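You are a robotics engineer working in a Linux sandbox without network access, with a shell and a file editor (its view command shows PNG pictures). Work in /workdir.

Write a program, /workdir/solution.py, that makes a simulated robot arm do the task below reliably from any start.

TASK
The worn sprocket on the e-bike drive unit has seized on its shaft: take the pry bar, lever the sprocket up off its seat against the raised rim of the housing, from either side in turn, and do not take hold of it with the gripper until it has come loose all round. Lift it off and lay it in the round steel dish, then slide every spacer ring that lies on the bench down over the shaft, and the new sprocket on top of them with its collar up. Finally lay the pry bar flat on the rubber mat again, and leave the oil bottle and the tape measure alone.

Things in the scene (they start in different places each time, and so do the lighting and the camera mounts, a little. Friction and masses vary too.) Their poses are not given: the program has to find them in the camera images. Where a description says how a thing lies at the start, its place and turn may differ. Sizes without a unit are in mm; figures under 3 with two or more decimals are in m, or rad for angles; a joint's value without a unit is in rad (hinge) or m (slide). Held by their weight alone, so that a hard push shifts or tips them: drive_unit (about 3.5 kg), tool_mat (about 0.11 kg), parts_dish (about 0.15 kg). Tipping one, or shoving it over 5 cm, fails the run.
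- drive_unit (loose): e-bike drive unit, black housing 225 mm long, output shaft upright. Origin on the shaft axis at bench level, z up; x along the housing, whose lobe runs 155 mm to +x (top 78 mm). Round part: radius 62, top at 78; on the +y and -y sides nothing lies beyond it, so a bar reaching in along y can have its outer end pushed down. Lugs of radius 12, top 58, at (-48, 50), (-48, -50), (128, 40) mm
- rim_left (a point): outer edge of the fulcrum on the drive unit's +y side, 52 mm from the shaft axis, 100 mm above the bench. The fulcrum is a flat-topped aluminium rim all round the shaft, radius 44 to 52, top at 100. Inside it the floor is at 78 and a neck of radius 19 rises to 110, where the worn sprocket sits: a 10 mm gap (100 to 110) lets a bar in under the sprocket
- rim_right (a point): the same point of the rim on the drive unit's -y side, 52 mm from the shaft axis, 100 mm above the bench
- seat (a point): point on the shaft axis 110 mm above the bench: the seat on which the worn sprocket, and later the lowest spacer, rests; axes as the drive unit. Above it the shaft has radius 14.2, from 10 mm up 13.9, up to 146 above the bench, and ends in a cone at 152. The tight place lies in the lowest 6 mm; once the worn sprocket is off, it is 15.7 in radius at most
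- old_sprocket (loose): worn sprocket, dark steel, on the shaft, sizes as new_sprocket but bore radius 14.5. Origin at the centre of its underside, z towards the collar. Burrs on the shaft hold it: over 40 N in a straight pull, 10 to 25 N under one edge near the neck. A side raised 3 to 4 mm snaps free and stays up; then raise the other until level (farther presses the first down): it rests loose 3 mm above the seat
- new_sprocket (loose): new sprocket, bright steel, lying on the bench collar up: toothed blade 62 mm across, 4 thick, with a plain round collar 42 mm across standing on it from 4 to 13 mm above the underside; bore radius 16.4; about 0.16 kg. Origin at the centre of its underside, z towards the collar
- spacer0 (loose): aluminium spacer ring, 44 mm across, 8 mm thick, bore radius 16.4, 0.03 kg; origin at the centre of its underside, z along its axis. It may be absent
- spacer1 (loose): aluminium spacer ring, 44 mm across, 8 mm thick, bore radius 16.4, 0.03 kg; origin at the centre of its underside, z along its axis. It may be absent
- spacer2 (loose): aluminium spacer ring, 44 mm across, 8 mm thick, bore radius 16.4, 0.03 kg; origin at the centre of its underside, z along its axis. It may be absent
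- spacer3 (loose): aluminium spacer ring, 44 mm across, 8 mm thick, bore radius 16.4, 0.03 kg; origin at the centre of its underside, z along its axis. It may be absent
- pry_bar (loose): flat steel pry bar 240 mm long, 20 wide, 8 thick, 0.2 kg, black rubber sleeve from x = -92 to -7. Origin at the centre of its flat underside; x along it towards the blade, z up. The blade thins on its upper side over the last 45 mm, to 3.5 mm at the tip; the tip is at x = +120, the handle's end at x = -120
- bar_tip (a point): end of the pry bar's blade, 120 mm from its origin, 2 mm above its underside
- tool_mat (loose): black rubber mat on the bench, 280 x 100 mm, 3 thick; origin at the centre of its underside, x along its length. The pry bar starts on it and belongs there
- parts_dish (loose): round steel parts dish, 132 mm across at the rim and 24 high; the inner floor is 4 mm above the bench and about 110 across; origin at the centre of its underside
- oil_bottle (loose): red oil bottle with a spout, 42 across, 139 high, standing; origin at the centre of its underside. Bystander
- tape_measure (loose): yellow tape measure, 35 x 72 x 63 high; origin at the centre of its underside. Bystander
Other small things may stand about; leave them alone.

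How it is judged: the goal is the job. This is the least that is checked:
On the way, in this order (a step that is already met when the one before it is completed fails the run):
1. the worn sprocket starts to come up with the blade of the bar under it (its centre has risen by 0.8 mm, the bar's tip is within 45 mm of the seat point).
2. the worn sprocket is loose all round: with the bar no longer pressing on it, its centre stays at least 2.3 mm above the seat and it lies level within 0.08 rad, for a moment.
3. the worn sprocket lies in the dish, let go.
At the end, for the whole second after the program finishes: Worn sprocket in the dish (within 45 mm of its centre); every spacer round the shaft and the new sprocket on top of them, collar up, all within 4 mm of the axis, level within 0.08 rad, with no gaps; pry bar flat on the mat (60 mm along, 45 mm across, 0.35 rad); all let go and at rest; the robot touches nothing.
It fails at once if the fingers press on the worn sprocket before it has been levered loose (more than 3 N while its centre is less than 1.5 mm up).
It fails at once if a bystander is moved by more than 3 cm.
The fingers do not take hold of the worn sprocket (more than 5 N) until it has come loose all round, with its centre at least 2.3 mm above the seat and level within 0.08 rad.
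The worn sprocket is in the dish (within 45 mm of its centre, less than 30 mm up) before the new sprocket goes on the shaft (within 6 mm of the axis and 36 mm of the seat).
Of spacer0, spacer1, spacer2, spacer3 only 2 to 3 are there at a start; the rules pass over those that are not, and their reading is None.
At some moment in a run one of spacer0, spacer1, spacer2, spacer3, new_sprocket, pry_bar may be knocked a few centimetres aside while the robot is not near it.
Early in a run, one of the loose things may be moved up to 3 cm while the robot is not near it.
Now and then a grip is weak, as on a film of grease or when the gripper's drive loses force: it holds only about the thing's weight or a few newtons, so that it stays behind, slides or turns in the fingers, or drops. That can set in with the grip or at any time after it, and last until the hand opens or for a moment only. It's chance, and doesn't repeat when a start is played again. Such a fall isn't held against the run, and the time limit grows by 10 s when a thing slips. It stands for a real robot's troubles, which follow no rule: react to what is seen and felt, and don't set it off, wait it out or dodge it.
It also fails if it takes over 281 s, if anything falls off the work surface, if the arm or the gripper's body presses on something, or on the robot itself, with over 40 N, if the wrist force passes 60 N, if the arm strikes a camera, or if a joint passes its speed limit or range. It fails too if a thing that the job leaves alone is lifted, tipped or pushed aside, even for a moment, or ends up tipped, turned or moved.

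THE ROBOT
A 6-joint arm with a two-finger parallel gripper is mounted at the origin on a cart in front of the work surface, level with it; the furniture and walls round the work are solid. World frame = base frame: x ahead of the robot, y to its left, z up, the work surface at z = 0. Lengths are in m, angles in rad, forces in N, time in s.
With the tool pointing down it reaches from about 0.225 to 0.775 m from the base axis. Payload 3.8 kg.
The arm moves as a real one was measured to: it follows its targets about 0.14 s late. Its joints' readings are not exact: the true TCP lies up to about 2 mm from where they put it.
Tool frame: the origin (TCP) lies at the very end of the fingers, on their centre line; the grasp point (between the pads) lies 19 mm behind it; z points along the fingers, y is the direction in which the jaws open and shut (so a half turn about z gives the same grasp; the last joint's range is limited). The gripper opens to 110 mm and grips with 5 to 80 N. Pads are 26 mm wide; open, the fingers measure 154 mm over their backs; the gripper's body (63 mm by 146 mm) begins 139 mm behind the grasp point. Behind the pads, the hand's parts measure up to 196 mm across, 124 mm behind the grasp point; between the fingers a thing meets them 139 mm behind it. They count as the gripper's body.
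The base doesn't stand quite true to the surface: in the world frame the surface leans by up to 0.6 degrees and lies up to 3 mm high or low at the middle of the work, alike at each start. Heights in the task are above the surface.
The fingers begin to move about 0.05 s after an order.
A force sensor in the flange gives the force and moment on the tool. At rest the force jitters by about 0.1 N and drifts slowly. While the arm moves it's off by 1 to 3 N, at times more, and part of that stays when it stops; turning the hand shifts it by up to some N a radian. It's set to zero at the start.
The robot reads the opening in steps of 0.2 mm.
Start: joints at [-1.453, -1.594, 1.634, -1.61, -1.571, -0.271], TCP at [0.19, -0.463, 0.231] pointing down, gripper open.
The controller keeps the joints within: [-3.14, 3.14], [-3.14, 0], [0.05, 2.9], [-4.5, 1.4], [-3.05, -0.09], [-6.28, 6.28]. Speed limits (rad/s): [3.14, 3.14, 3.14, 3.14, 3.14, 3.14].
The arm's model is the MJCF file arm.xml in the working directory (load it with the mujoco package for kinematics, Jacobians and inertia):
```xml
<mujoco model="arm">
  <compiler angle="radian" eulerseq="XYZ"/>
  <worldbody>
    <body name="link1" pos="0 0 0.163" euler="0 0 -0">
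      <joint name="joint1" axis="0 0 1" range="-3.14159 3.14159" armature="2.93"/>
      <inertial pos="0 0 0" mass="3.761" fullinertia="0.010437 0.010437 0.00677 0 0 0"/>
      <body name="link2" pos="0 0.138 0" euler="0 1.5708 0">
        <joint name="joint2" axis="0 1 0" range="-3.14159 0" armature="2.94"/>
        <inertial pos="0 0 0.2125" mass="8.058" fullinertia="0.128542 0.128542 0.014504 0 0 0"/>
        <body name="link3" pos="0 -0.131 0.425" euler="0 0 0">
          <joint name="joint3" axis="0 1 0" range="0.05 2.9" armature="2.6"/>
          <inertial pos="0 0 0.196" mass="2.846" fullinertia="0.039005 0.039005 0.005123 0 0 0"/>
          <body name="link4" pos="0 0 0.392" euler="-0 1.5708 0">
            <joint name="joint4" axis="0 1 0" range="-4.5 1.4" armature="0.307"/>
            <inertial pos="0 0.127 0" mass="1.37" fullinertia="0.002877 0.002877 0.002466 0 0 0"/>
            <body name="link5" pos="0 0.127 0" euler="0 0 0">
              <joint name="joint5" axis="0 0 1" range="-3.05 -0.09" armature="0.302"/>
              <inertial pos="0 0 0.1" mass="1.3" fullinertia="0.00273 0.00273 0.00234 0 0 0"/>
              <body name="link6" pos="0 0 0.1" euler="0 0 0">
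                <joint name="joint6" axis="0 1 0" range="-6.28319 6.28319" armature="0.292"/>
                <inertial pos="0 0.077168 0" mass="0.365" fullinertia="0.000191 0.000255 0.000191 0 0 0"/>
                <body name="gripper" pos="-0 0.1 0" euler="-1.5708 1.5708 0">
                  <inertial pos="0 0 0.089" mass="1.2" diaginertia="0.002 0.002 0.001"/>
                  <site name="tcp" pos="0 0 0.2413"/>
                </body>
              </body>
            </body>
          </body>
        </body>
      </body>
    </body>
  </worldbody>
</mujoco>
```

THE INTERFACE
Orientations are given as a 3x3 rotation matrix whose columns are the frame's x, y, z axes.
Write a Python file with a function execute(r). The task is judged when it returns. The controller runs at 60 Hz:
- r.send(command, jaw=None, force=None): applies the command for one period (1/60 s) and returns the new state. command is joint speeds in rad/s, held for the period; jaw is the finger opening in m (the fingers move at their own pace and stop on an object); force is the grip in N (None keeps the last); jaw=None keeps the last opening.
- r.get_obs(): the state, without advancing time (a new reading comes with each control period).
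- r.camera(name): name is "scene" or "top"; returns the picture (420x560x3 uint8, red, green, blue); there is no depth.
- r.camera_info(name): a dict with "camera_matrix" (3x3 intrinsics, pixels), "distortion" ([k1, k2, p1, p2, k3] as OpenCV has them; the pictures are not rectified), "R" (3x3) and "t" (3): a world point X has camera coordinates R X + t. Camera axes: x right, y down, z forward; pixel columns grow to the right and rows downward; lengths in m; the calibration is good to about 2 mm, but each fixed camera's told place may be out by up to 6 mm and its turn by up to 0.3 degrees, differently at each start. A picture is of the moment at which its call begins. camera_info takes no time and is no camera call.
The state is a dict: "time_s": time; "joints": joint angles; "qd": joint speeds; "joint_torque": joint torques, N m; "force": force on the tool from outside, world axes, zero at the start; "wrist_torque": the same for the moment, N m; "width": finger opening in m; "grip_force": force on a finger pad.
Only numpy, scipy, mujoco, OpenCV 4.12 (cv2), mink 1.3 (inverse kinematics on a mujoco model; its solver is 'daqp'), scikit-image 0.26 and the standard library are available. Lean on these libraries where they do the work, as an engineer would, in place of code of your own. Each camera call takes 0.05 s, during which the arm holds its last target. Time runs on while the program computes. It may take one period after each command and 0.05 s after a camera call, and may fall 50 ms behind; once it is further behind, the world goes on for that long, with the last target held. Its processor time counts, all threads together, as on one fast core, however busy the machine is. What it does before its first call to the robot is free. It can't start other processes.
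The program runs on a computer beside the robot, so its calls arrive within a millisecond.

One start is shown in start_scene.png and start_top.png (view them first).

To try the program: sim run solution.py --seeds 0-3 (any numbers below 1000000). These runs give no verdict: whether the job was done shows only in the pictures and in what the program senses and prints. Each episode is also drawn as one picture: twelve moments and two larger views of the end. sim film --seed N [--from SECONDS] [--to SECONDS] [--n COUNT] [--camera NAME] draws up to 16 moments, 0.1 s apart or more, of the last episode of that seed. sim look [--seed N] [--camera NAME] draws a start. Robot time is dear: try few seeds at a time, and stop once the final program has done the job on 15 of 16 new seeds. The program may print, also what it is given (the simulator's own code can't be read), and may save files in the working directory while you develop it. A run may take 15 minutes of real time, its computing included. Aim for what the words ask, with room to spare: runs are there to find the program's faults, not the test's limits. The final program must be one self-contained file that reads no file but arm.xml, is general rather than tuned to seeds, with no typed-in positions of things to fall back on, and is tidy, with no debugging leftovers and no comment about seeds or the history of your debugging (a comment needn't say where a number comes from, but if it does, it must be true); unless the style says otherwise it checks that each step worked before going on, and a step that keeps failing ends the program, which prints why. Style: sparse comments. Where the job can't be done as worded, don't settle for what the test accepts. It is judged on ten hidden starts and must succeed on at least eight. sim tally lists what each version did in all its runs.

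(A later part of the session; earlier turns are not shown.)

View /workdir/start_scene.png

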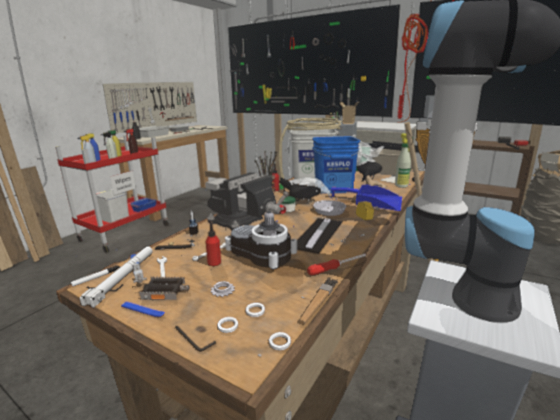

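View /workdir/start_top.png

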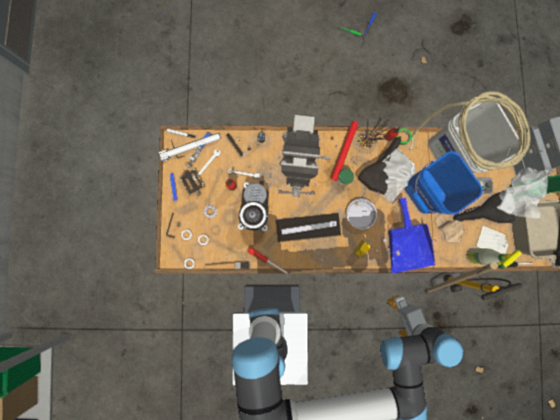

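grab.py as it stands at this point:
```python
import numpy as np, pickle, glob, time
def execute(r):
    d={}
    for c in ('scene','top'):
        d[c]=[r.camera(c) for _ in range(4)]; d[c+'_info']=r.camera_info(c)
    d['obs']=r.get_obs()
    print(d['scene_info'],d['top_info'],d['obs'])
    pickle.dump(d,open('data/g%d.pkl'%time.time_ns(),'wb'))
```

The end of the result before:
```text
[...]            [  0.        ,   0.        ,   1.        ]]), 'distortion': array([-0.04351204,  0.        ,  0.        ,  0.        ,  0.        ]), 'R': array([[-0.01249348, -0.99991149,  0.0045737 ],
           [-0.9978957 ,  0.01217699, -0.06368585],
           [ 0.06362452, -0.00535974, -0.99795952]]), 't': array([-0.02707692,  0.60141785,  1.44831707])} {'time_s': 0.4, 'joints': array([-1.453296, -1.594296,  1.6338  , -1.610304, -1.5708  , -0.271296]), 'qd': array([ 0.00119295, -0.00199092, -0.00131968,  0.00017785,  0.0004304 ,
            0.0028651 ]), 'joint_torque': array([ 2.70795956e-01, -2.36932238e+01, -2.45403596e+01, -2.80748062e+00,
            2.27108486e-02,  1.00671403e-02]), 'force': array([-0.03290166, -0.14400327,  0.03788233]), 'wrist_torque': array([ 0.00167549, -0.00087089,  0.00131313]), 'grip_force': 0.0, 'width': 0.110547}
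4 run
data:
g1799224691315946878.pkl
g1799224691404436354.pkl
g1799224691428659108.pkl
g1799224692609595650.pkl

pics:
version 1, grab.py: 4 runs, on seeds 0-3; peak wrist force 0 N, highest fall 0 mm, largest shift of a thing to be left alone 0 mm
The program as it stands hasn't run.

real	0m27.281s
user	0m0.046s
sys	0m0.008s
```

```bash
cd /workdir; cat > view.py <<'E'
import numpy as np,pickle,glob,cv2,sys
fs=sorted(glob.glob('data/g*.pkl'))
def proj(info,X):
    X=np.asarray(X,float); c=X@info['R'].T+info['t']; x=c[...,:2]/c[...,2:]
    x=x*(1+info['distortion'][0]*(x**2).sum(-1,keepdims=True)); K=info['camera_matrix']
    return x*[K[0,0],K[1,1]]+K[:2,2]
def ortho(img,info,z=0,res=.001):
    xs=np.arange(.85,.2,-res); ys=np.arange(.55,-.6,-res)
    X,Y=np.meshgrid(xs,ys,indexing='ij'); uv=proj(info,np.stack([X,Y,0*X+z],-1)).astype('f4')
    return cv2.remap(img,uv[...,0],uv[...,1],cv2.INTER_CUBIC)
if __name__=='__main__':
  for i,f in enumerate(fs):
    d=pickle.load(open(f,'rb'))
    print(i,[-d[c+'_info']['R'].T@d[c+'_info']['t'] for c in('scene','top')],np.std(np.array(d['top'],float),0).mean())
    o=[ortho(np.mean(d[c],0).astype('u1'),d[c+'_info']) for c in('top','scene')]
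    cv2.imwrite(f'data/o{i}.png',np.vstack(o)[...,::-1])
    cv2.imwrite(f'data/s{i}.png',cv2.resize(d['scene'][0][170:380,130:410],None,fx=5,fy=5,interpolation=cv2.INTER_CUBIC)[...,::-1])
E
python view.py
```

View /workdir/data/o0.png

View /workdir/data/s0.png

View /workdir/data/o1.png

```text
0 [array([0.07101299, 0.77520808, 0.4645321 ]), array([ 0.5062555 , -0.00814236,  1.46435102])] 1.0018310754620767
1 [array([0.07597473, 0.7866822 , 0.47727245]), array([ 0.50766553, -0.02663539,  1.48378745])] 1.0068866760635162
2 [array([0.08719879, 0.79361245, 0.46696727]), array([ 0.50600615, -0.01886695,  1.45995058])] 1.020610554789217
3 [array([0.06639761, 0.77497398, 0.47315303]), array([ 0.49244474, -0.02617004,  1.48895489])] 1.0082981476672284
```

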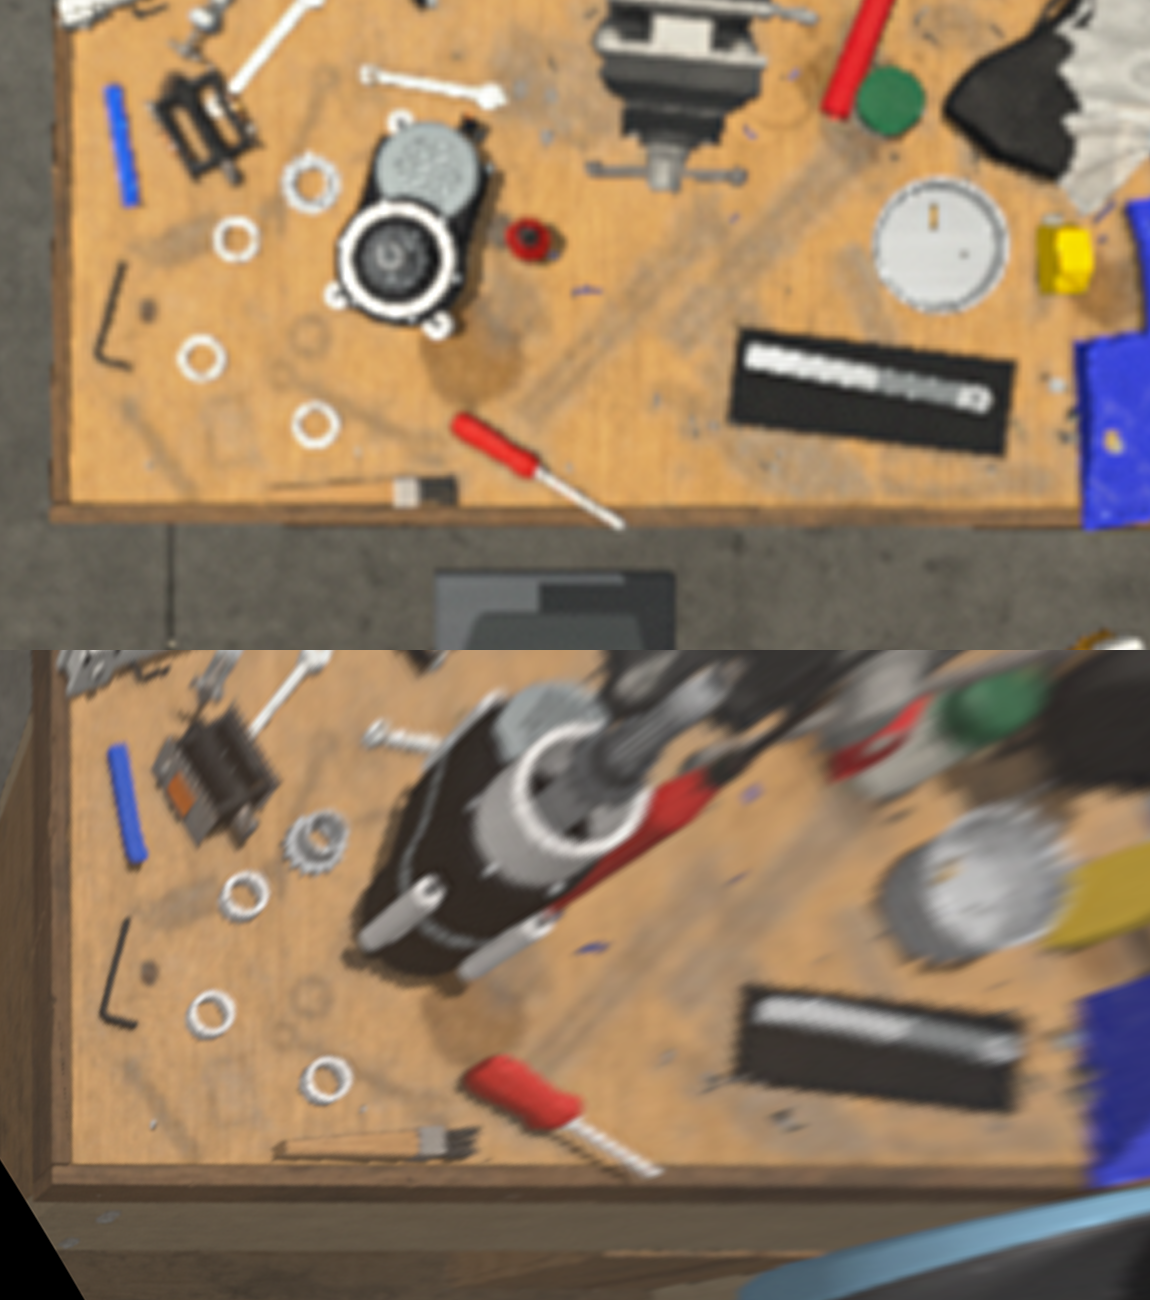

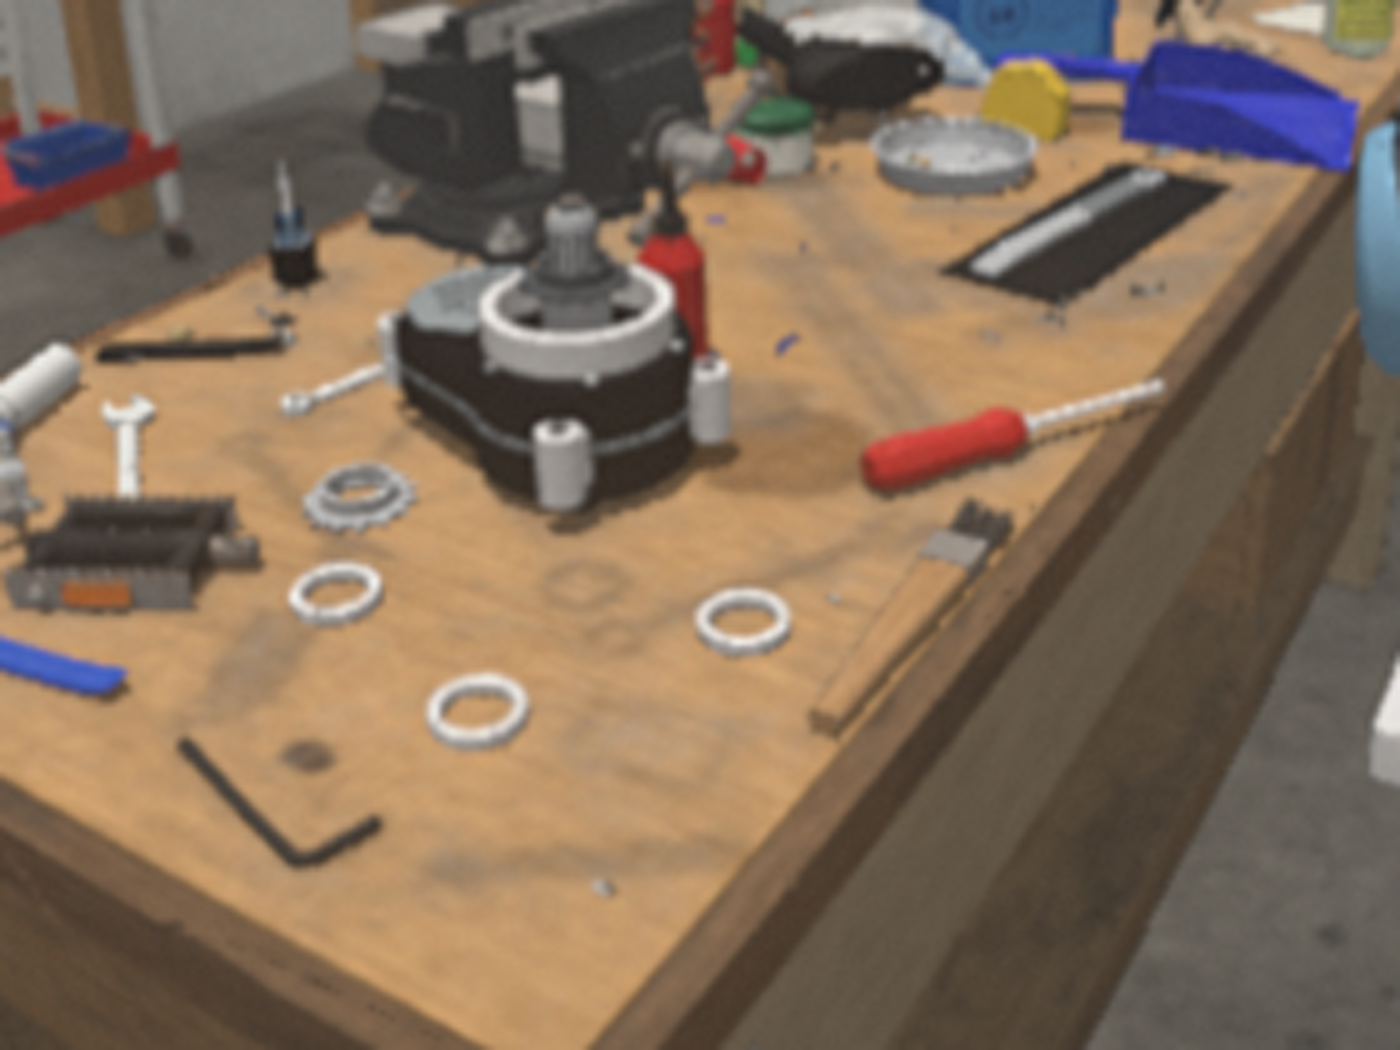

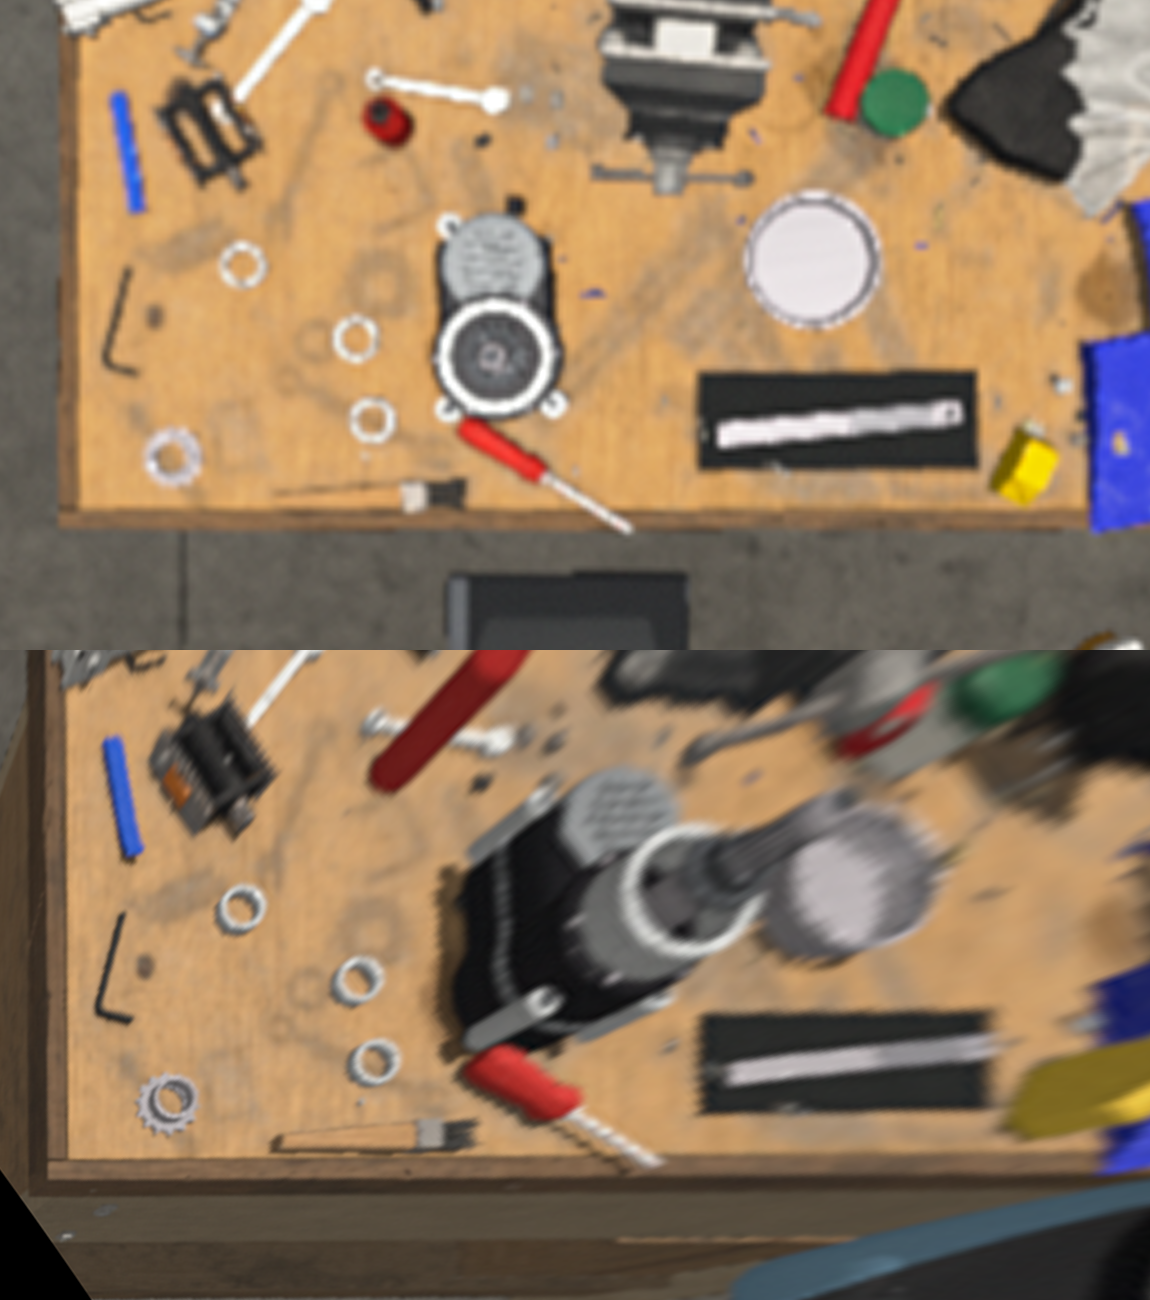

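```bash
cd /workdir; sim run grab.py --seeds 4-19 >/dev/null; cat > v2.py <<'E'
from view import *
ims=[]
for i,f in enumerate(fs):
    d=pickle.load(open(f,'rb'))
    o=ortho(np.mean(d['top'],0).astype('u1'),d['top_info'],res=.002)[:280].copy()
    cv2.putText(o,str(i),(5,20),0,.7,(255,255,255),2); ims.append(o)
ims+= [0*ims[0]]*(-len(ims)%3)
M=np.vstack([np.hstack(ims[i:i+3]) for i in range(0,len(ims),3)])
cv2.imwrite('data/m0.png',M[:1120,:,::-1]);cv2.imwrite('data/m1.png',M[1120:,:,::-1])
E
python v2.py; sim look --seed 0 --camera foo
```

View /workdir/data/m0.png

View /workdir/data/m1.png

```text
refused: cameras: scene, top
```

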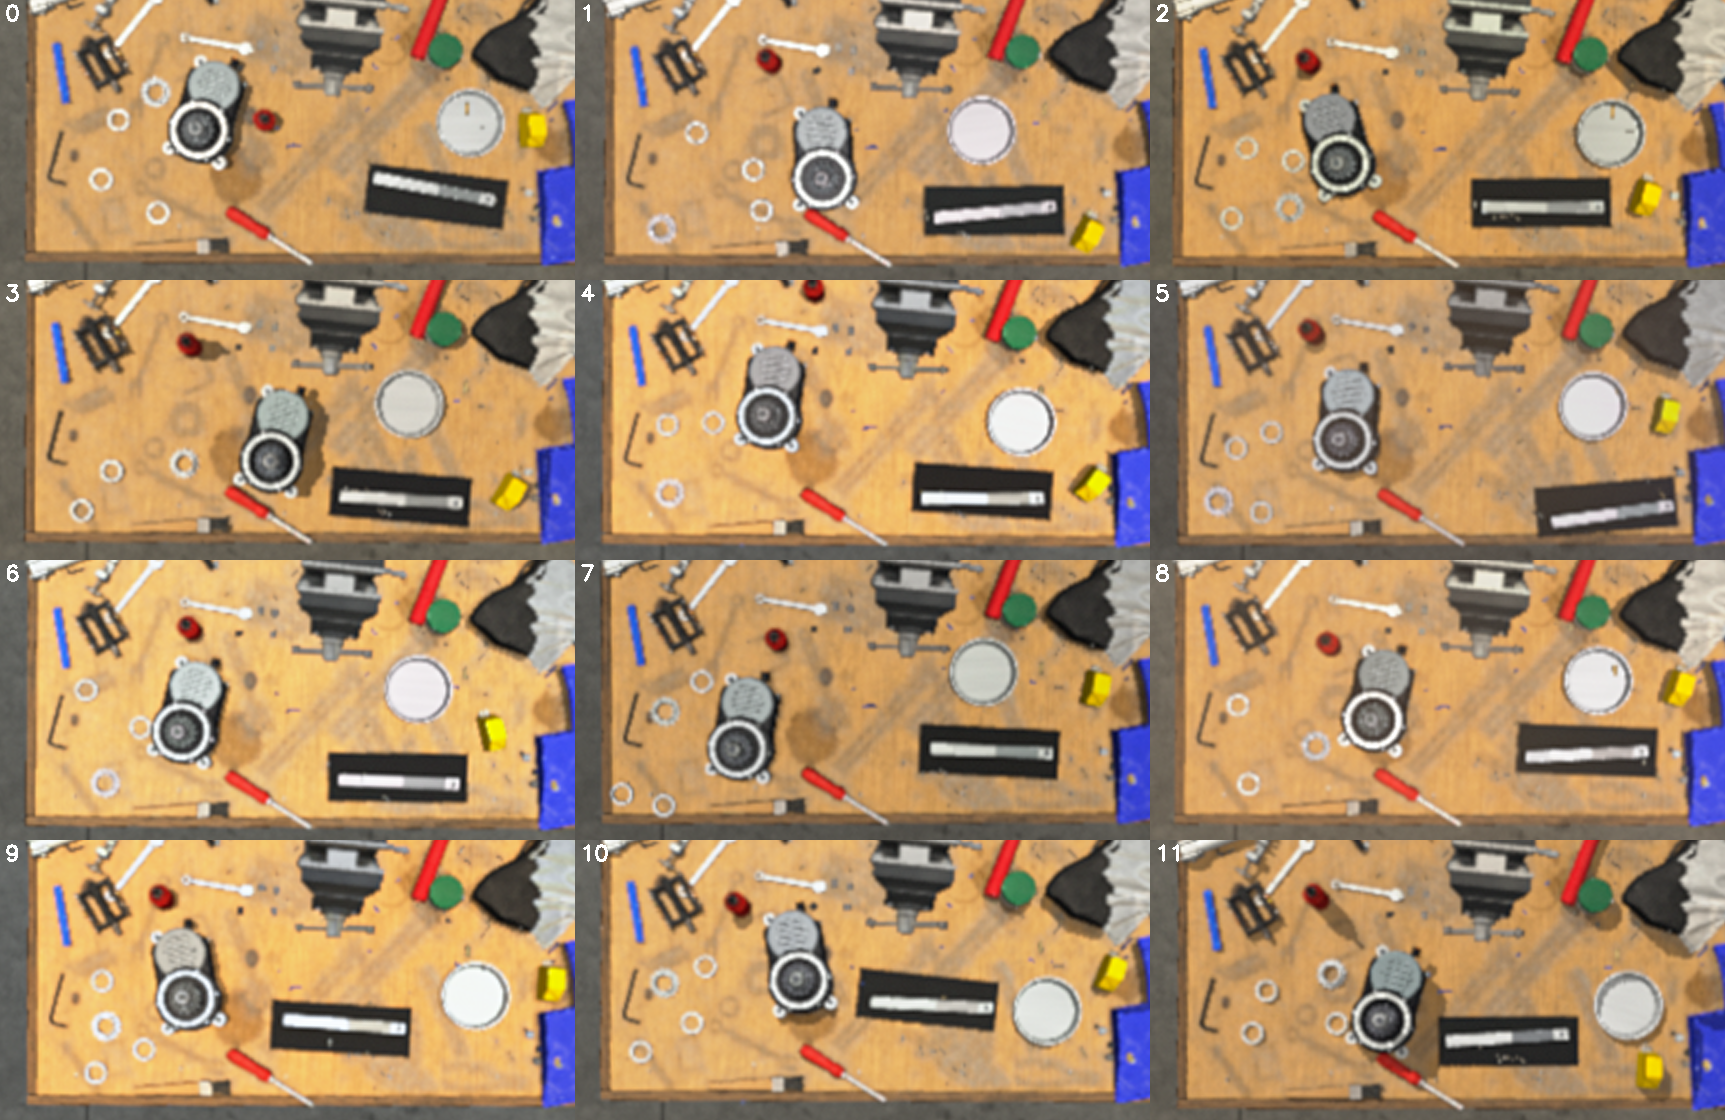

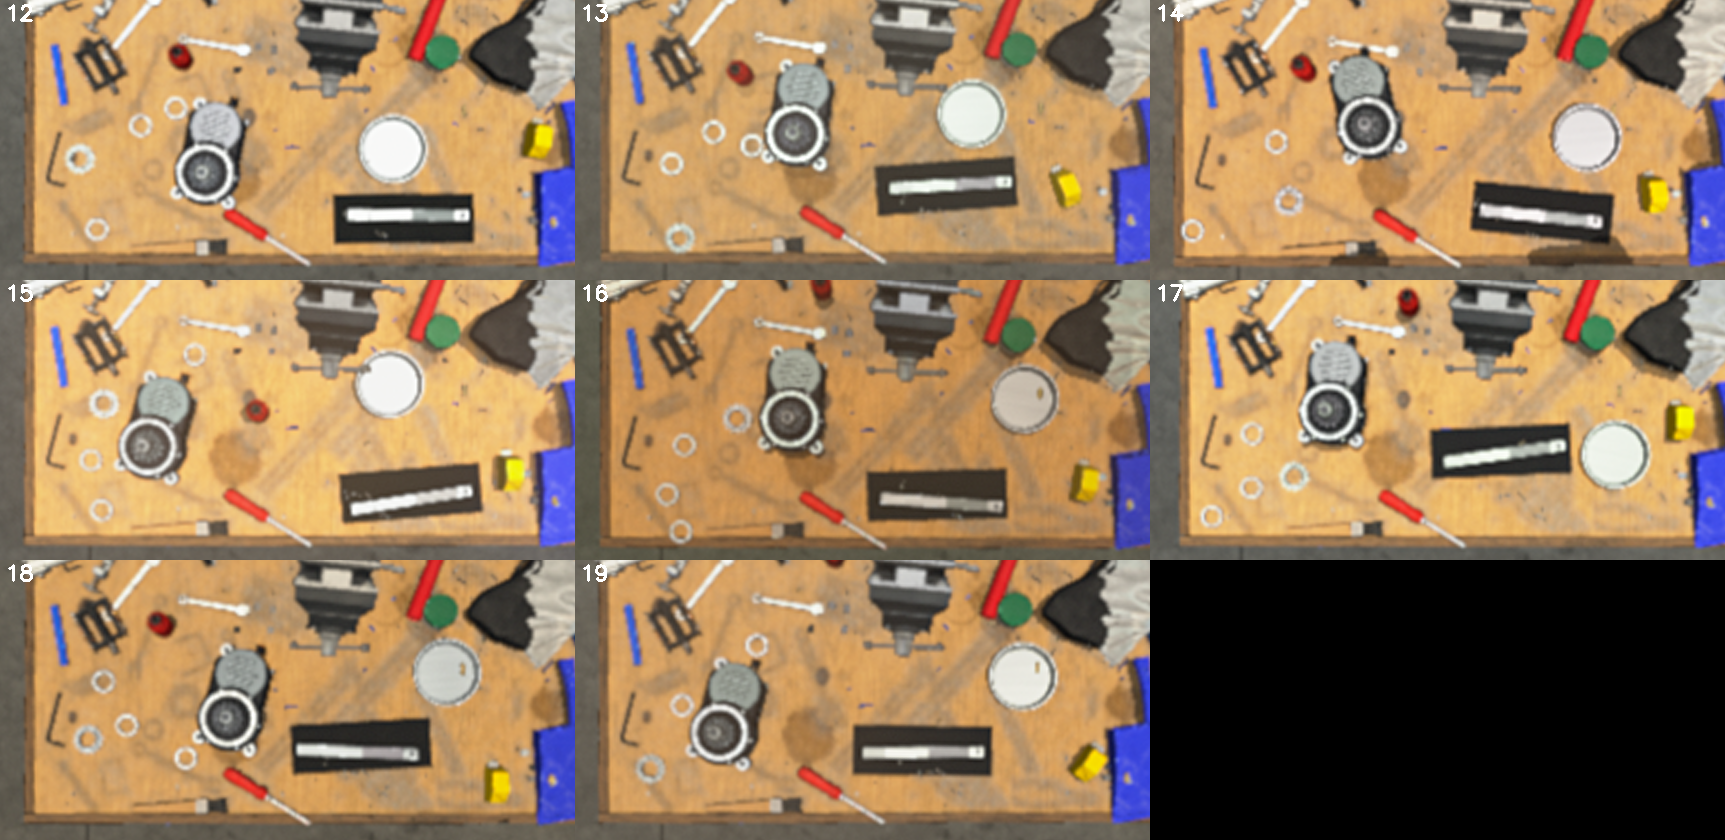

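```bash
cd /workdir; cat > arm_part.py <<'E'
import cv2
import mujoco
import numpy as np
from scipy import ndimage, optimize
from scipy.spatial.transform import Rotation

DT = 1 / 60
UP = np.array([0.0, 0.0, 1.0])


def rot(axis, angle):
    return Rotation.from_rotvec(np.asarray(axis, float) * angle).as_matrix()

def down(yaw):
    return rot(UP, yaw) @ np.diag([1.0, -1.0, -1.0])

class Arm:
    def __init__(self, r):
        self.m = mujoco.MjModel.from_xml_path("arm.xml")
        self.d = mujoco.MjData(self.m)
        self.r = r
        self.obs = r.get_obs()
        self.q = self.obs["joints"].copy()
        self.p, self.R = self.fk(self.q)
        self.log=[]
    def fk(self, q):
        self.d.qpos[:] = q
        mujoco.mj_kinematics(self.m, self.d)
        return self.d.site_xpos[0].copy(), self.d.site_xmat[0].reshape(3, 3).copy()
    def ik(self, p, R):
        q, J = self.q.copy(), np.zeros((6, 6))
        for _ in range(3):
            p0, R0 = self.fk(q)
            mujoco.mj_comPos(self.m, self.d)
            mujoco.mj_jacSite(self.m, self.d, J[:3], J[3:], 0)
            err = np.r_[p - p0, Rotation.from_matrix(R @ R0.T).as_rotvec()]
            q += np.linalg.solve(J.T @ J + 1e-6 * np.eye(6), J.T @ err)
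        return q
    def step(self, p=None, R=None, jaw=None, force=None):
        if p is not None: self.p=np.array(p)
        if R is not None: self.R=R
        v=np.clip((self.ik(self.p,self.R)-self.q)/DT,-2.5,2.5)
        self.q+=v*DT
        o=self.obs=self.r.send(v,jaw,force)
        self.log.append(np.r_[o['time_s'],self.p,self.fk(o['joints'])[0],o['force'],o['wrist_torque'],o['width'],o['grip_force']])
    def wait(self,t,**k):
        for _ in range(int(t/DT)): self.step(**k)
    def move(self,p,R=None,v=.3):
        p0,R0=self.p.copy(),self.R; R=R0 if R is None else R
        w=Rotation.from_matrix(R@R0.T).as_rotvec(); p=np.array(p)
        L=np.linalg.norm(p-p0)
        T=max(1.5*L/v,np.linalg.norm(w),np.sqrt(6*L/1.5),.2); n=int(T/DT)
        for i in range(1,n+1):
            s=i/n; s=s*s*(3-2*s); self.step(p0+s*(p-p0),rot(w,s)@R0)
E
cat arm_part.py > e1.py; cat >> e1.py <<'E'
import pickle
def execute(r):
    a=Arm(r); print(a.p,a.R); ims=[]
    a.move([.35,-.3,.3],down(0)); a.move([.38,.3,.3]); 
    a.move([.33,.42,.15],down(-.6)); a.wait(.5); ims.append(r.camera('scene'))
    a.wait(1.2,jaw=.06); ims.append(r.camera('scene'))
    a.wait(1.0,jaw=.022); ims.append(r.camera('scene'))
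    a.move(a.p,down(1.0)); a.wait(.5); ims.append(r.camera('scene'))
    a.move([.33,.42,.25]);a.move([.45,-.05,.25]); a.move([.45,-.05,.010]); a.wait(.5)
    for v in (.004,.012):
        f0=a.obs['force'][2]
        while a.obs['force'][2]-f0<6 and a.p[2]>-.008: a.step(a.p-UP*v*DT)
        a.wait(.5 if v<.01 else .05); a.move(a.p+UP*.008); a.wait(.5)
    pickle.dump((np.array(a.log),ims,r.camera_info('scene')),open('data/e1.pkl','wb'))
E
sim run e1.py --seeds 0; python -c "import matplotlib; print(matplotlib.__version__)"
python - <<'E'
import pickle,cv2,numpy as np
L,ims,_=pickle.load(open('/workdir/data/e1.pkl','rb'))
cv2.imwrite('/workdir/data/t.png',cv2.resize(np.hstack([i[40:330,200:420] for i in ims]),None,fx=2,fy=2,interpolation=cv2.INTER_CUBIC)[...,::-1])
np.set_printoptions(precision=2,suppress=True,linewidth=200)
for l in L[::12]: print(np.r_[l[0],l[1:7]*1e3,l[7:13],l[13]*1e3,l[14]])
E
```

View /workdir/data/t.png

```text
seed 0: ran (21.97 s)
  peaks (forces smoothed over 0.04 s; joint_speed as a share of its limit): {'wrist_N': 17.78, 'joint_speed': 0.58}
  printed:
    [ 0.18954076 -0.46267974  0.23109935] [[-3.79071453e-01  9.25367405e-01 -6.79384991e-07]
     [ 9.25367405e-01  3.79071453e-01  4.60972332e-06]
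     [ 4.52322316e-06  1.11873379e-06 -1.00000000e+00]]
seed 0 drawn, picture: /workdir/pics/film_21_0.png
1 run
[   0.02  189.58 -462.64  231.11  189.55 -462.68  231.1     0.12    0.04    0.01   -0.      0.     -0.    110.55    0.  ]
[   0.22  195.04 -457.1   233.46  190.96 -461.2   231.67   -1.     -0.14   -0.43   -0.07    0.07    0.01  110.55    0.  ]
[   0.42  208.39 -443.57  239.19  199.36 -452.73  235.26   -0.39   -1.01   -0.51   -0.07    0.02    0.02  110.55    0.  ]
[   0.62  227.53 -424.16  247.41  214.83 -437.15  241.91    1.51   -1.2    -0.81   -0.08   -0.06    0.01  110.55    0.  ]
[   0.82  250.4  -400.98  257.23  235.39 -416.41  250.73    2.75   -2.87    0.4    -0.1    -0.13    0.    110.55    0.  ]
[   1.02  274.91 -376.13  267.76  258.94 -392.61  260.84    7.28   -4.81   -0.54   -0.18   -0.2    -0.01  110.55    0.  ]
[   1.22  298.99 -351.72  278.1   283.4  -367.84  271.35    8.79   -7.25   -1.32   -0.26   -0.28   -0.04  110.55    0.  ]
[   1.42  320.56 -329.85  287.36  306.68 -344.21  281.36    7.21  -10.18   -1.38   -0.34   -0.28   -0.06  110.55    0.  ]
[   1.62  337.54 -312.64  294.65  326.73 -323.81  289.99    7.39  -12.15    0.46   -0.41   -0.29   -0.08  110.55    0.  ]
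[   1.82  347.85 -302.18  299.08  341.47 -308.77  296.34    6.98  -14.21   -0.82   -0.46   -0.28   -0.1   110.55    0.  ]
[   2.02  350.04 -299.12  300.    348.85 -301.19  299.52    6.31  -14.9    -0.22   -0.49   -0.24   -0.1   110.55    0.  ]
[   2.22  350.67 -286.62  300.    350.16 -295.57  299.91    5.38  -16.26   -0.36   -0.62   -0.19   -0.09  110.55    0.  ]
[   2.42  351.95 -260.96  300.    351.13 -278.31  299.95    6.42  -16.04   -0.36   -0.63   -0.21   -0.1   110.55    0.  ]
[   2.62  353.79 -224.28  300.    352.72 -248.77  300.      6.4   -16.14   -0.35   -0.6    -0.22   -0.11  110.55    0.  ]
[   2.82  356.06 -178.71  300.    354.85 -208.94  300.05    6.61  -15.76   -0.08   -0.59   -0.21   -0.1   110.55    0.  ]
[   3.02  358.68 -126.38  300.    357.41 -160.95  300.06    5.67  -17.9     0.95   -0.58   -0.21   -0.1   110.55    0.  ]
[   3.22  361.53  -69.44  300.    360.27 -106.96  300.06    5.99  -16.91    0.82   -0.55   -0.21   -0.11  110.55    0.  ]
[  3.42 364.5  -10.   300.   363.27 -49.13 300.07   5.05 -16.14   0.4   -0.55  -0.21  -0.1  110.55   0.  ]
[  3.62 367.49  49.79 300.   366.3   10.41 300.03   5.83 -16.29  -1.54  -0.55  -0.2   -0.11 110.55   0.  ]
[  3.82 370.39 107.81 300.   369.22  69.57 300.08   8.05 -15.74  -0.19  -0.52  -0.23  -0.12 110.55   0.  ]
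[  4.02 373.1  161.91 300.   371.97 126.25 300.12   5.81 -14.08   0.42  -0.49  -0.21  -0.1  110.55   0.  ]
[  4.22 375.5  209.97 300.   374.44 178.36 300.13   7.08 -16.41   0.74  -0.49  -0.22  -0.11 110.55   0.  ]
[  4.42 377.49 249.85 300.   376.56 223.77 300.11   5.43 -14.69  -0.09  -0.46  -0.21  -0.11 110.55   0.  ]
[  4.62 378.97 279.42 300.   378.23 260.29 300.06   5.96 -15.64  -0.23  -0.46  -0.19  -0.1  110.55   0.  ]
[  4.82 379.83 296.55 300.   379.37 285.78 300.     6.5  -15.36  -0.55  -0.45  -0.21  -0.1  110.55   0.  ]
[  5.02 379.34 301.58 298.03 379.88 298.1  299.98   6.31 -15.64  -0.23  -0.49  -0.2   -0.1  110.55   0.  ]
[  5.22 370.96 321.69 272.89 377.08 307.64 290.54   7.54 -17.55   1.64  -0.66  -0.26  -0.1  110.55   0.  ]
[  5.42 356.91 355.43 230.72 366.74 333.3  258.71   4.87 -16.52  -0.81  -0.66  -0.19  -0.11 110.55   0.  ]
[  5.62 342.22 390.68 186.65 352.31 368.09 215.23   3.38 -17.29   0.45  -0.6   -0.12  -0.14 110.55   0.  ]
[  5.82 331.94 415.33 155.83 338.62 400.08 174.97   2.76 -19.04   0.    -0.55  -0.04  -0.15 110.55   0.  ]
[  6.02 330.   420.   150.   330.92 417.37 153.09   1.55 -17.97  -0.57  -0.54   0.    -0.16 110.55   0.  ]
[  6.22 330.   420.   150.   330.01 419.84 150.14   2.06 -19.42  -0.06  -0.65  -0.06  -0.16 110.55   0.  ]
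[  6.42 330.   420.   150.   329.99 419.99 150.01   2.2  -19.05  -0.27  -0.65  -0.06  -0.15 110.55   0.  ]
[  6.67 330.   420.   150.   330.   420.   150.     2.14 -19.3   -0.21  -0.66  -0.07  -0.15  72.85   0.  ]
[  6.87 330.   420.   150.   330.   420.   150.     2.11 -19.12  -0.21  -0.66  -0.06  -0.16  60.28   0.  ]
[  7.07 330.   420.   150.   330.   420.   150.     2.19 -19.14  -0.07  -0.65  -0.07  -0.16  60.07   0.  ]
[  7.27 330.   420.   150.   330.   420.   150.     1.86 -19.1   -0.18  -0.66  -0.07  -0.15  60.07   0.  ]
[  7.47 330.   420.   150.   330.   420.   150.     2.19 -19.33  -0.06  -0.65  -0.07  -0.16  60.07   0.  ]
[  7.67 330.   420.   150.   330.   420.   150.     2.23 -19.05  -0.4   -0.65  -0.06  -0.16  60.07   0.  ]
[  7.92 330.   420.   150.   330.   420.   150.     2.12 -18.82  -0.15  -0.66  -0.07  -0.16  28.33   0.  ]
[  8.12 330.   420.   150.   330.   420.   150.     2.14 -19.02  -0.12  -0.65  -0.07  -0.16  22.15   0.  ]
[  8.32 330.   420.   150.   330.   420.   150.     2.29 -18.89  -0.09  -0.66  -0.06  -0.16  21.94   0.  ]
[  8.52 330.   420.   150.   329.99 420.   150.     2.1  -19.14  -0.28  -0.65  -0.05  -0.16  21.94   0.  ]
[  8.72 330.   420.   150.   330.   420.   150.     2.25 -19.15  -0.06  -0.66  -0.06  -0.15  21.94   0.  ]
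[  8.97 330.   420.   150.   330.   420.   150.     1.74 -19.88   0.47  -0.67  -0.06  -0.17  21.94   0.  ]
[  9.17 330.   420.   150.   329.99 420.   150.     3.27 -18.84   0.1   -0.64  -0.09  -0.15  21.94   0.  ]
[  9.37 330.   420.   150.   330.   420.   150.     4.94 -17.42  -0.11  -0.6   -0.15  -0.13  21.94   0.  ]
[  9.57 330.   420.   150.   329.99 420.   150.     6.58 -15.99   0.44  -0.53  -0.19  -0.1   21.94   0.  ]
[  9.77 330.   420.   150.   329.99 420.   150.     7.09 -12.59   0.49  -0.44  -0.23  -0.07  21.94   0.  ]
[  9.97 330.   420.   150.   329.99 420.   150.     6.58 -10.12  -0.66  -0.36  -0.26  -0.05  21.94   0.  ]
[ 10.17 330.   420.   150.   330.   420.   150.     7.57  -6.94  -0.16  -0.27  -0.27  -0.03  21.94   0.  ]
[ 10.37 330.   420.   150.   330.   420.   150.     7.16  -6.86   0.2   -0.23  -0.22  -0.01  21.94   0.  ]
[ 10.57 330.   420.   150.   330.   420.   150.     7.03  -5.9    0.16  -0.19  -0.24  -0.02  21.94   0.  ]
[ 10.77 330.   420.   150.   329.99 420.   150.     7.12  -5.57   0.47  -0.19  -0.23  -0.03  21.94   0.  ]
[ 11.02 330.   420.   154.98 329.93 419.95 150.14   7.3   -5.82  -0.39  -0.2   -0.24  -0.01  21.94   0.  ]
[ 11.22 330.   420.   193.93 329.85 419.89 167.4    5.89  -4.89  -3.36  -0.21  -0.22  -0.01  21.94   0.  ]
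[ 11.42 330.   420.   238.   330.3  420.23 210.35   7.09  -7.13  -1.85  -0.21  -0.24  -0.02  21.94   0.  ]
[ 11.62 330.27 418.95 250.   330.4  420.26 244.16   6.5   -5.84   1.24  -0.18  -0.23  -0.02  21.94   0.  ]
[ 11.82 334.06 404.09 250.   331.4  414.65 249.62   6.67  -4.93  -0.34  -0.07  -0.21  -0.03  21.94   0.  ]
[ 12.02 341.7  374.19 250.   336.62 394.35 249.97   6.65  -5.7   -1.03  -0.11  -0.19  -0.01  21.94   0.  ]
[ 12.22 352.36 332.43 250.   345.48 360.24 250.05   6.73  -5.24   0.48  -0.11  -0.2   -0.02  21.94   0.  ]
[ 12.42 365.23 282.02 250.   357.11 315.38 250.1    5.49  -3.39  -0.29  -0.13  -0.21  -0.02  21.94   0.  ]
[ 12.62 379.5  226.14 250.   370.63 262.99 250.12   6.14  -4.42   0.78  -0.15  -0.21  -0.02  21.94   0.  ]
[ 12.82 394.34 168.   250.   385.21 206.26 250.09   6.26  -5.69  -0.54  -0.17  -0.22  -0.01  21.94   0.  ]
[ 13.02 408.95 110.79 250.   400.06 148.4  250.13   7.81  -6.98  -0.9   -0.2   -0.25  -0.02  21.94   0.  ]
[ 13.22 422.5   57.71 250.   414.22  92.54 250.04   6.77  -5.64   0.37  -0.21  -0.25  -0.02  21.94   0.  ]
[ 13.42 434.18  11.95 250.   427.05  41.84 250.02   7.46  -4.38   0.12  -0.21  -0.23  -0.02  21.94   0.  ]
[ 13.62 443.18 -23.28 250.   437.68  -0.49 250.01   6.5   -5.19  -1.48  -0.27  -0.24  -0.03  21.94   0.  ]
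[ 13.82 448.67 -44.79 250.   445.35 -31.23 249.98   6.48  -6.49  -0.37  -0.28  -0.25  -0.02  21.94   0.  ]
[ 14.02 450.   -50.   248.78 449.29 -47.17 249.98   6.89  -5.59   0.05  -0.28  -0.26  -0.03  21.94   0.  ]
[ 14.22 450.   -50.   223.09 450.21 -49.95 241.45   7.22  -5.76   1.33  -0.19  -0.24  -0.03  21.94   0.  ]
[ 14.42 450.   -50.   174.06 450.48 -50.19 206.87   7.52  -5.68   0.86  -0.19  -0.22  -0.02  21.94   0.  ]
[ 14.62 450.   -50.   115.03 450.68 -50.28 153.75   6.77  -6.17   0.4   -0.19  -0.23  -0.01  21.94   0.  ]
[ 14.82 450.   -50.    59.34 450.65 -50.27  95.21   6.4   -5.12   0.72  -0.2   -0.24  -0.02  21.94   0.  ]
[ 15.02 450.   -50.    20.31 450.3  -50.13  44.62   6.52  -6.61  -1.63  -0.19  -0.25  -0.02  21.94   0.  ]
[ 15.22 450.   -50.    10.   449.78 -49.92  15.31   7.31  -5.65  -1.08  -0.2   -0.22  -0.02  21.94   0.  ]
[ 15.42 450.   -50.    10.   449.92 -49.97  10.28   6.61  -5.94   0.08  -0.2   -0.23  -0.01  21.94   0.  ]
[ 15.62 450.   -50.    10.   450.   -50.    10.02   7.11  -5.98   0.21  -0.21  -0.24  -0.02  21.94   0.  ]
[ 15.82 450.   -50.     9.4  450.01 -50.     9.85   6.92  -5.88   0.17  -0.2   -0.23  -0.01  21.94   0.  ]
[ 16.02 450.   -50.     8.6  450.   -50.     9.12   6.79  -5.51   0.08  -0.18  -0.23  -0.02  21.94   0.  ]
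[ 16.22 450.   -50.     7.8  450.   -50.     8.33   6.87  -5.55   0.22  -0.18  -0.23  -0.02  21.94   0.  ]
[ 16.42 450.   -50.     7.   450.   -50.     7.53   6.66  -5.92   0.32  -0.18  -0.22  -0.01  21.94   0.  ]
[ 16.62 450.   -50.     6.2  450.   -50.     6.73   6.97  -5.52   0.25  -0.18  -0.23  -0.02  21.94   0.  ]
[ 16.82 450.   -50.     5.4  450.   -49.99   5.93   7.14  -5.28  -0.08  -0.19  -0.23  -0.01  21.94   0.  ]
[ 17.02 450.   -50.     4.6  450.   -49.99   5.12   7.18  -5.6    0.15  -0.19  -0.23  -0.01  21.94   0.  ]
[ 17.22 450.   -50.     3.8  450.   -50.     4.32   7.13  -5.58   0.14  -0.19  -0.24  -0.01  21.94   0.  ]
[ 17.42 450.   -50.     3.   450.   -50.     3.53   7.01  -5.96  -0.19  -0.2   -0.24  -0.02  21.94   0.  ]
[ 17.62 450.   -50.     2.2  450.   -50.     2.73   6.89  -6.04  -0.41  -0.21  -0.23  -0.01  21.94   0.  ]
[ 17.82 450.   -50.     1.4  450.01 -50.     1.94   6.41  -5.81   0.76  -0.19  -0.18  -0.01  21.94   0.4 ]
[ 18.02 450.   -50.     0.8  450.16 -50.07   1.38   4.17  -4.67   7.93   0.13   0.6   -0.02  21.94   4.07]
[ 18.22 450.   -50.     0.8  450.22 -50.09   1.23   3.59  -4.36  10.84   0.25   0.96  -0.02  21.94   5.35]
[ 18.42 450.   -50.     0.8  450.24 -50.09   1.23   3.48  -4.31  10.75   0.26   0.99  -0.02  21.94   5.4 ]
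[ 18.62 450.   -50.     7.55 449.99 -49.99   2.3    6.62  -5.31  -0.89  -0.19  -0.22  -0.02  21.94   0.  ]
[ 18.82 450.   -50.     8.8  450.11 -50.03   8.1    6.85  -4.92  -0.49  -0.19  -0.24  -0.01  21.94   0.  ]
[ 19.02 450.   -50.     8.8  450.02 -50.01   8.77   7.3   -6.03  -0.82  -0.2   -0.24  -0.02  21.94   0.  ]
[ 19.22 450.   -50.     8.2  450.   -50.     8.79   7.4   -5.67  -0.73  -0.2   -0.25  -0.02  21.94   0.  ]
[ 19.42 450.   -50.     5.8  450.02 -50.01   7.33   7.09  -5.92  -0.45  -0.21  -0.24  -0.01  21.94   0.  ]
[ 19.62 450.   -50.     3.4  450.   -50.     4.98   7.67  -5.16   0.2   -0.18  -0.26  -0.03  21.94   0.  ]
[ 19.82 450.   -50.     1.   450.   -50.     2.58   6.99  -5.78   0.64  -0.18  -0.25  -0.01  21.94   0.  ]
[ 20.02 450.   -50.     1.05 450.31 -50.13   0.84   1.33  -3.02  18.47   0.57   1.73  -0.02  21.94   9.14]
[ 20.22 450.   -50.     7.8  450.01 -50.     5.     6.57  -5.81   0.12  -0.2   -0.23  -0.01  21.94   0.  ]
[ 20.42 450.   -50.     7.8  450.05 -50.01   7.65   7.14  -5.94  -0.53  -0.21  -0.25  -0.02  21.94   0.  ]
[ 20.62 450.   -50.     7.8  450.01 -50.     7.8    7.41  -5.89  -0.83  -0.21  -0.24  -0.02  21.94   0.  ]
Traceback (most recent call last):
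  File "<string>", line 1, in <module>
    import matplotlib; print(matplotlib.__version__)
    ^^^^^^^^^^^^^^^^^
ModuleNotFoundError: No module named 'matplotlib'
```

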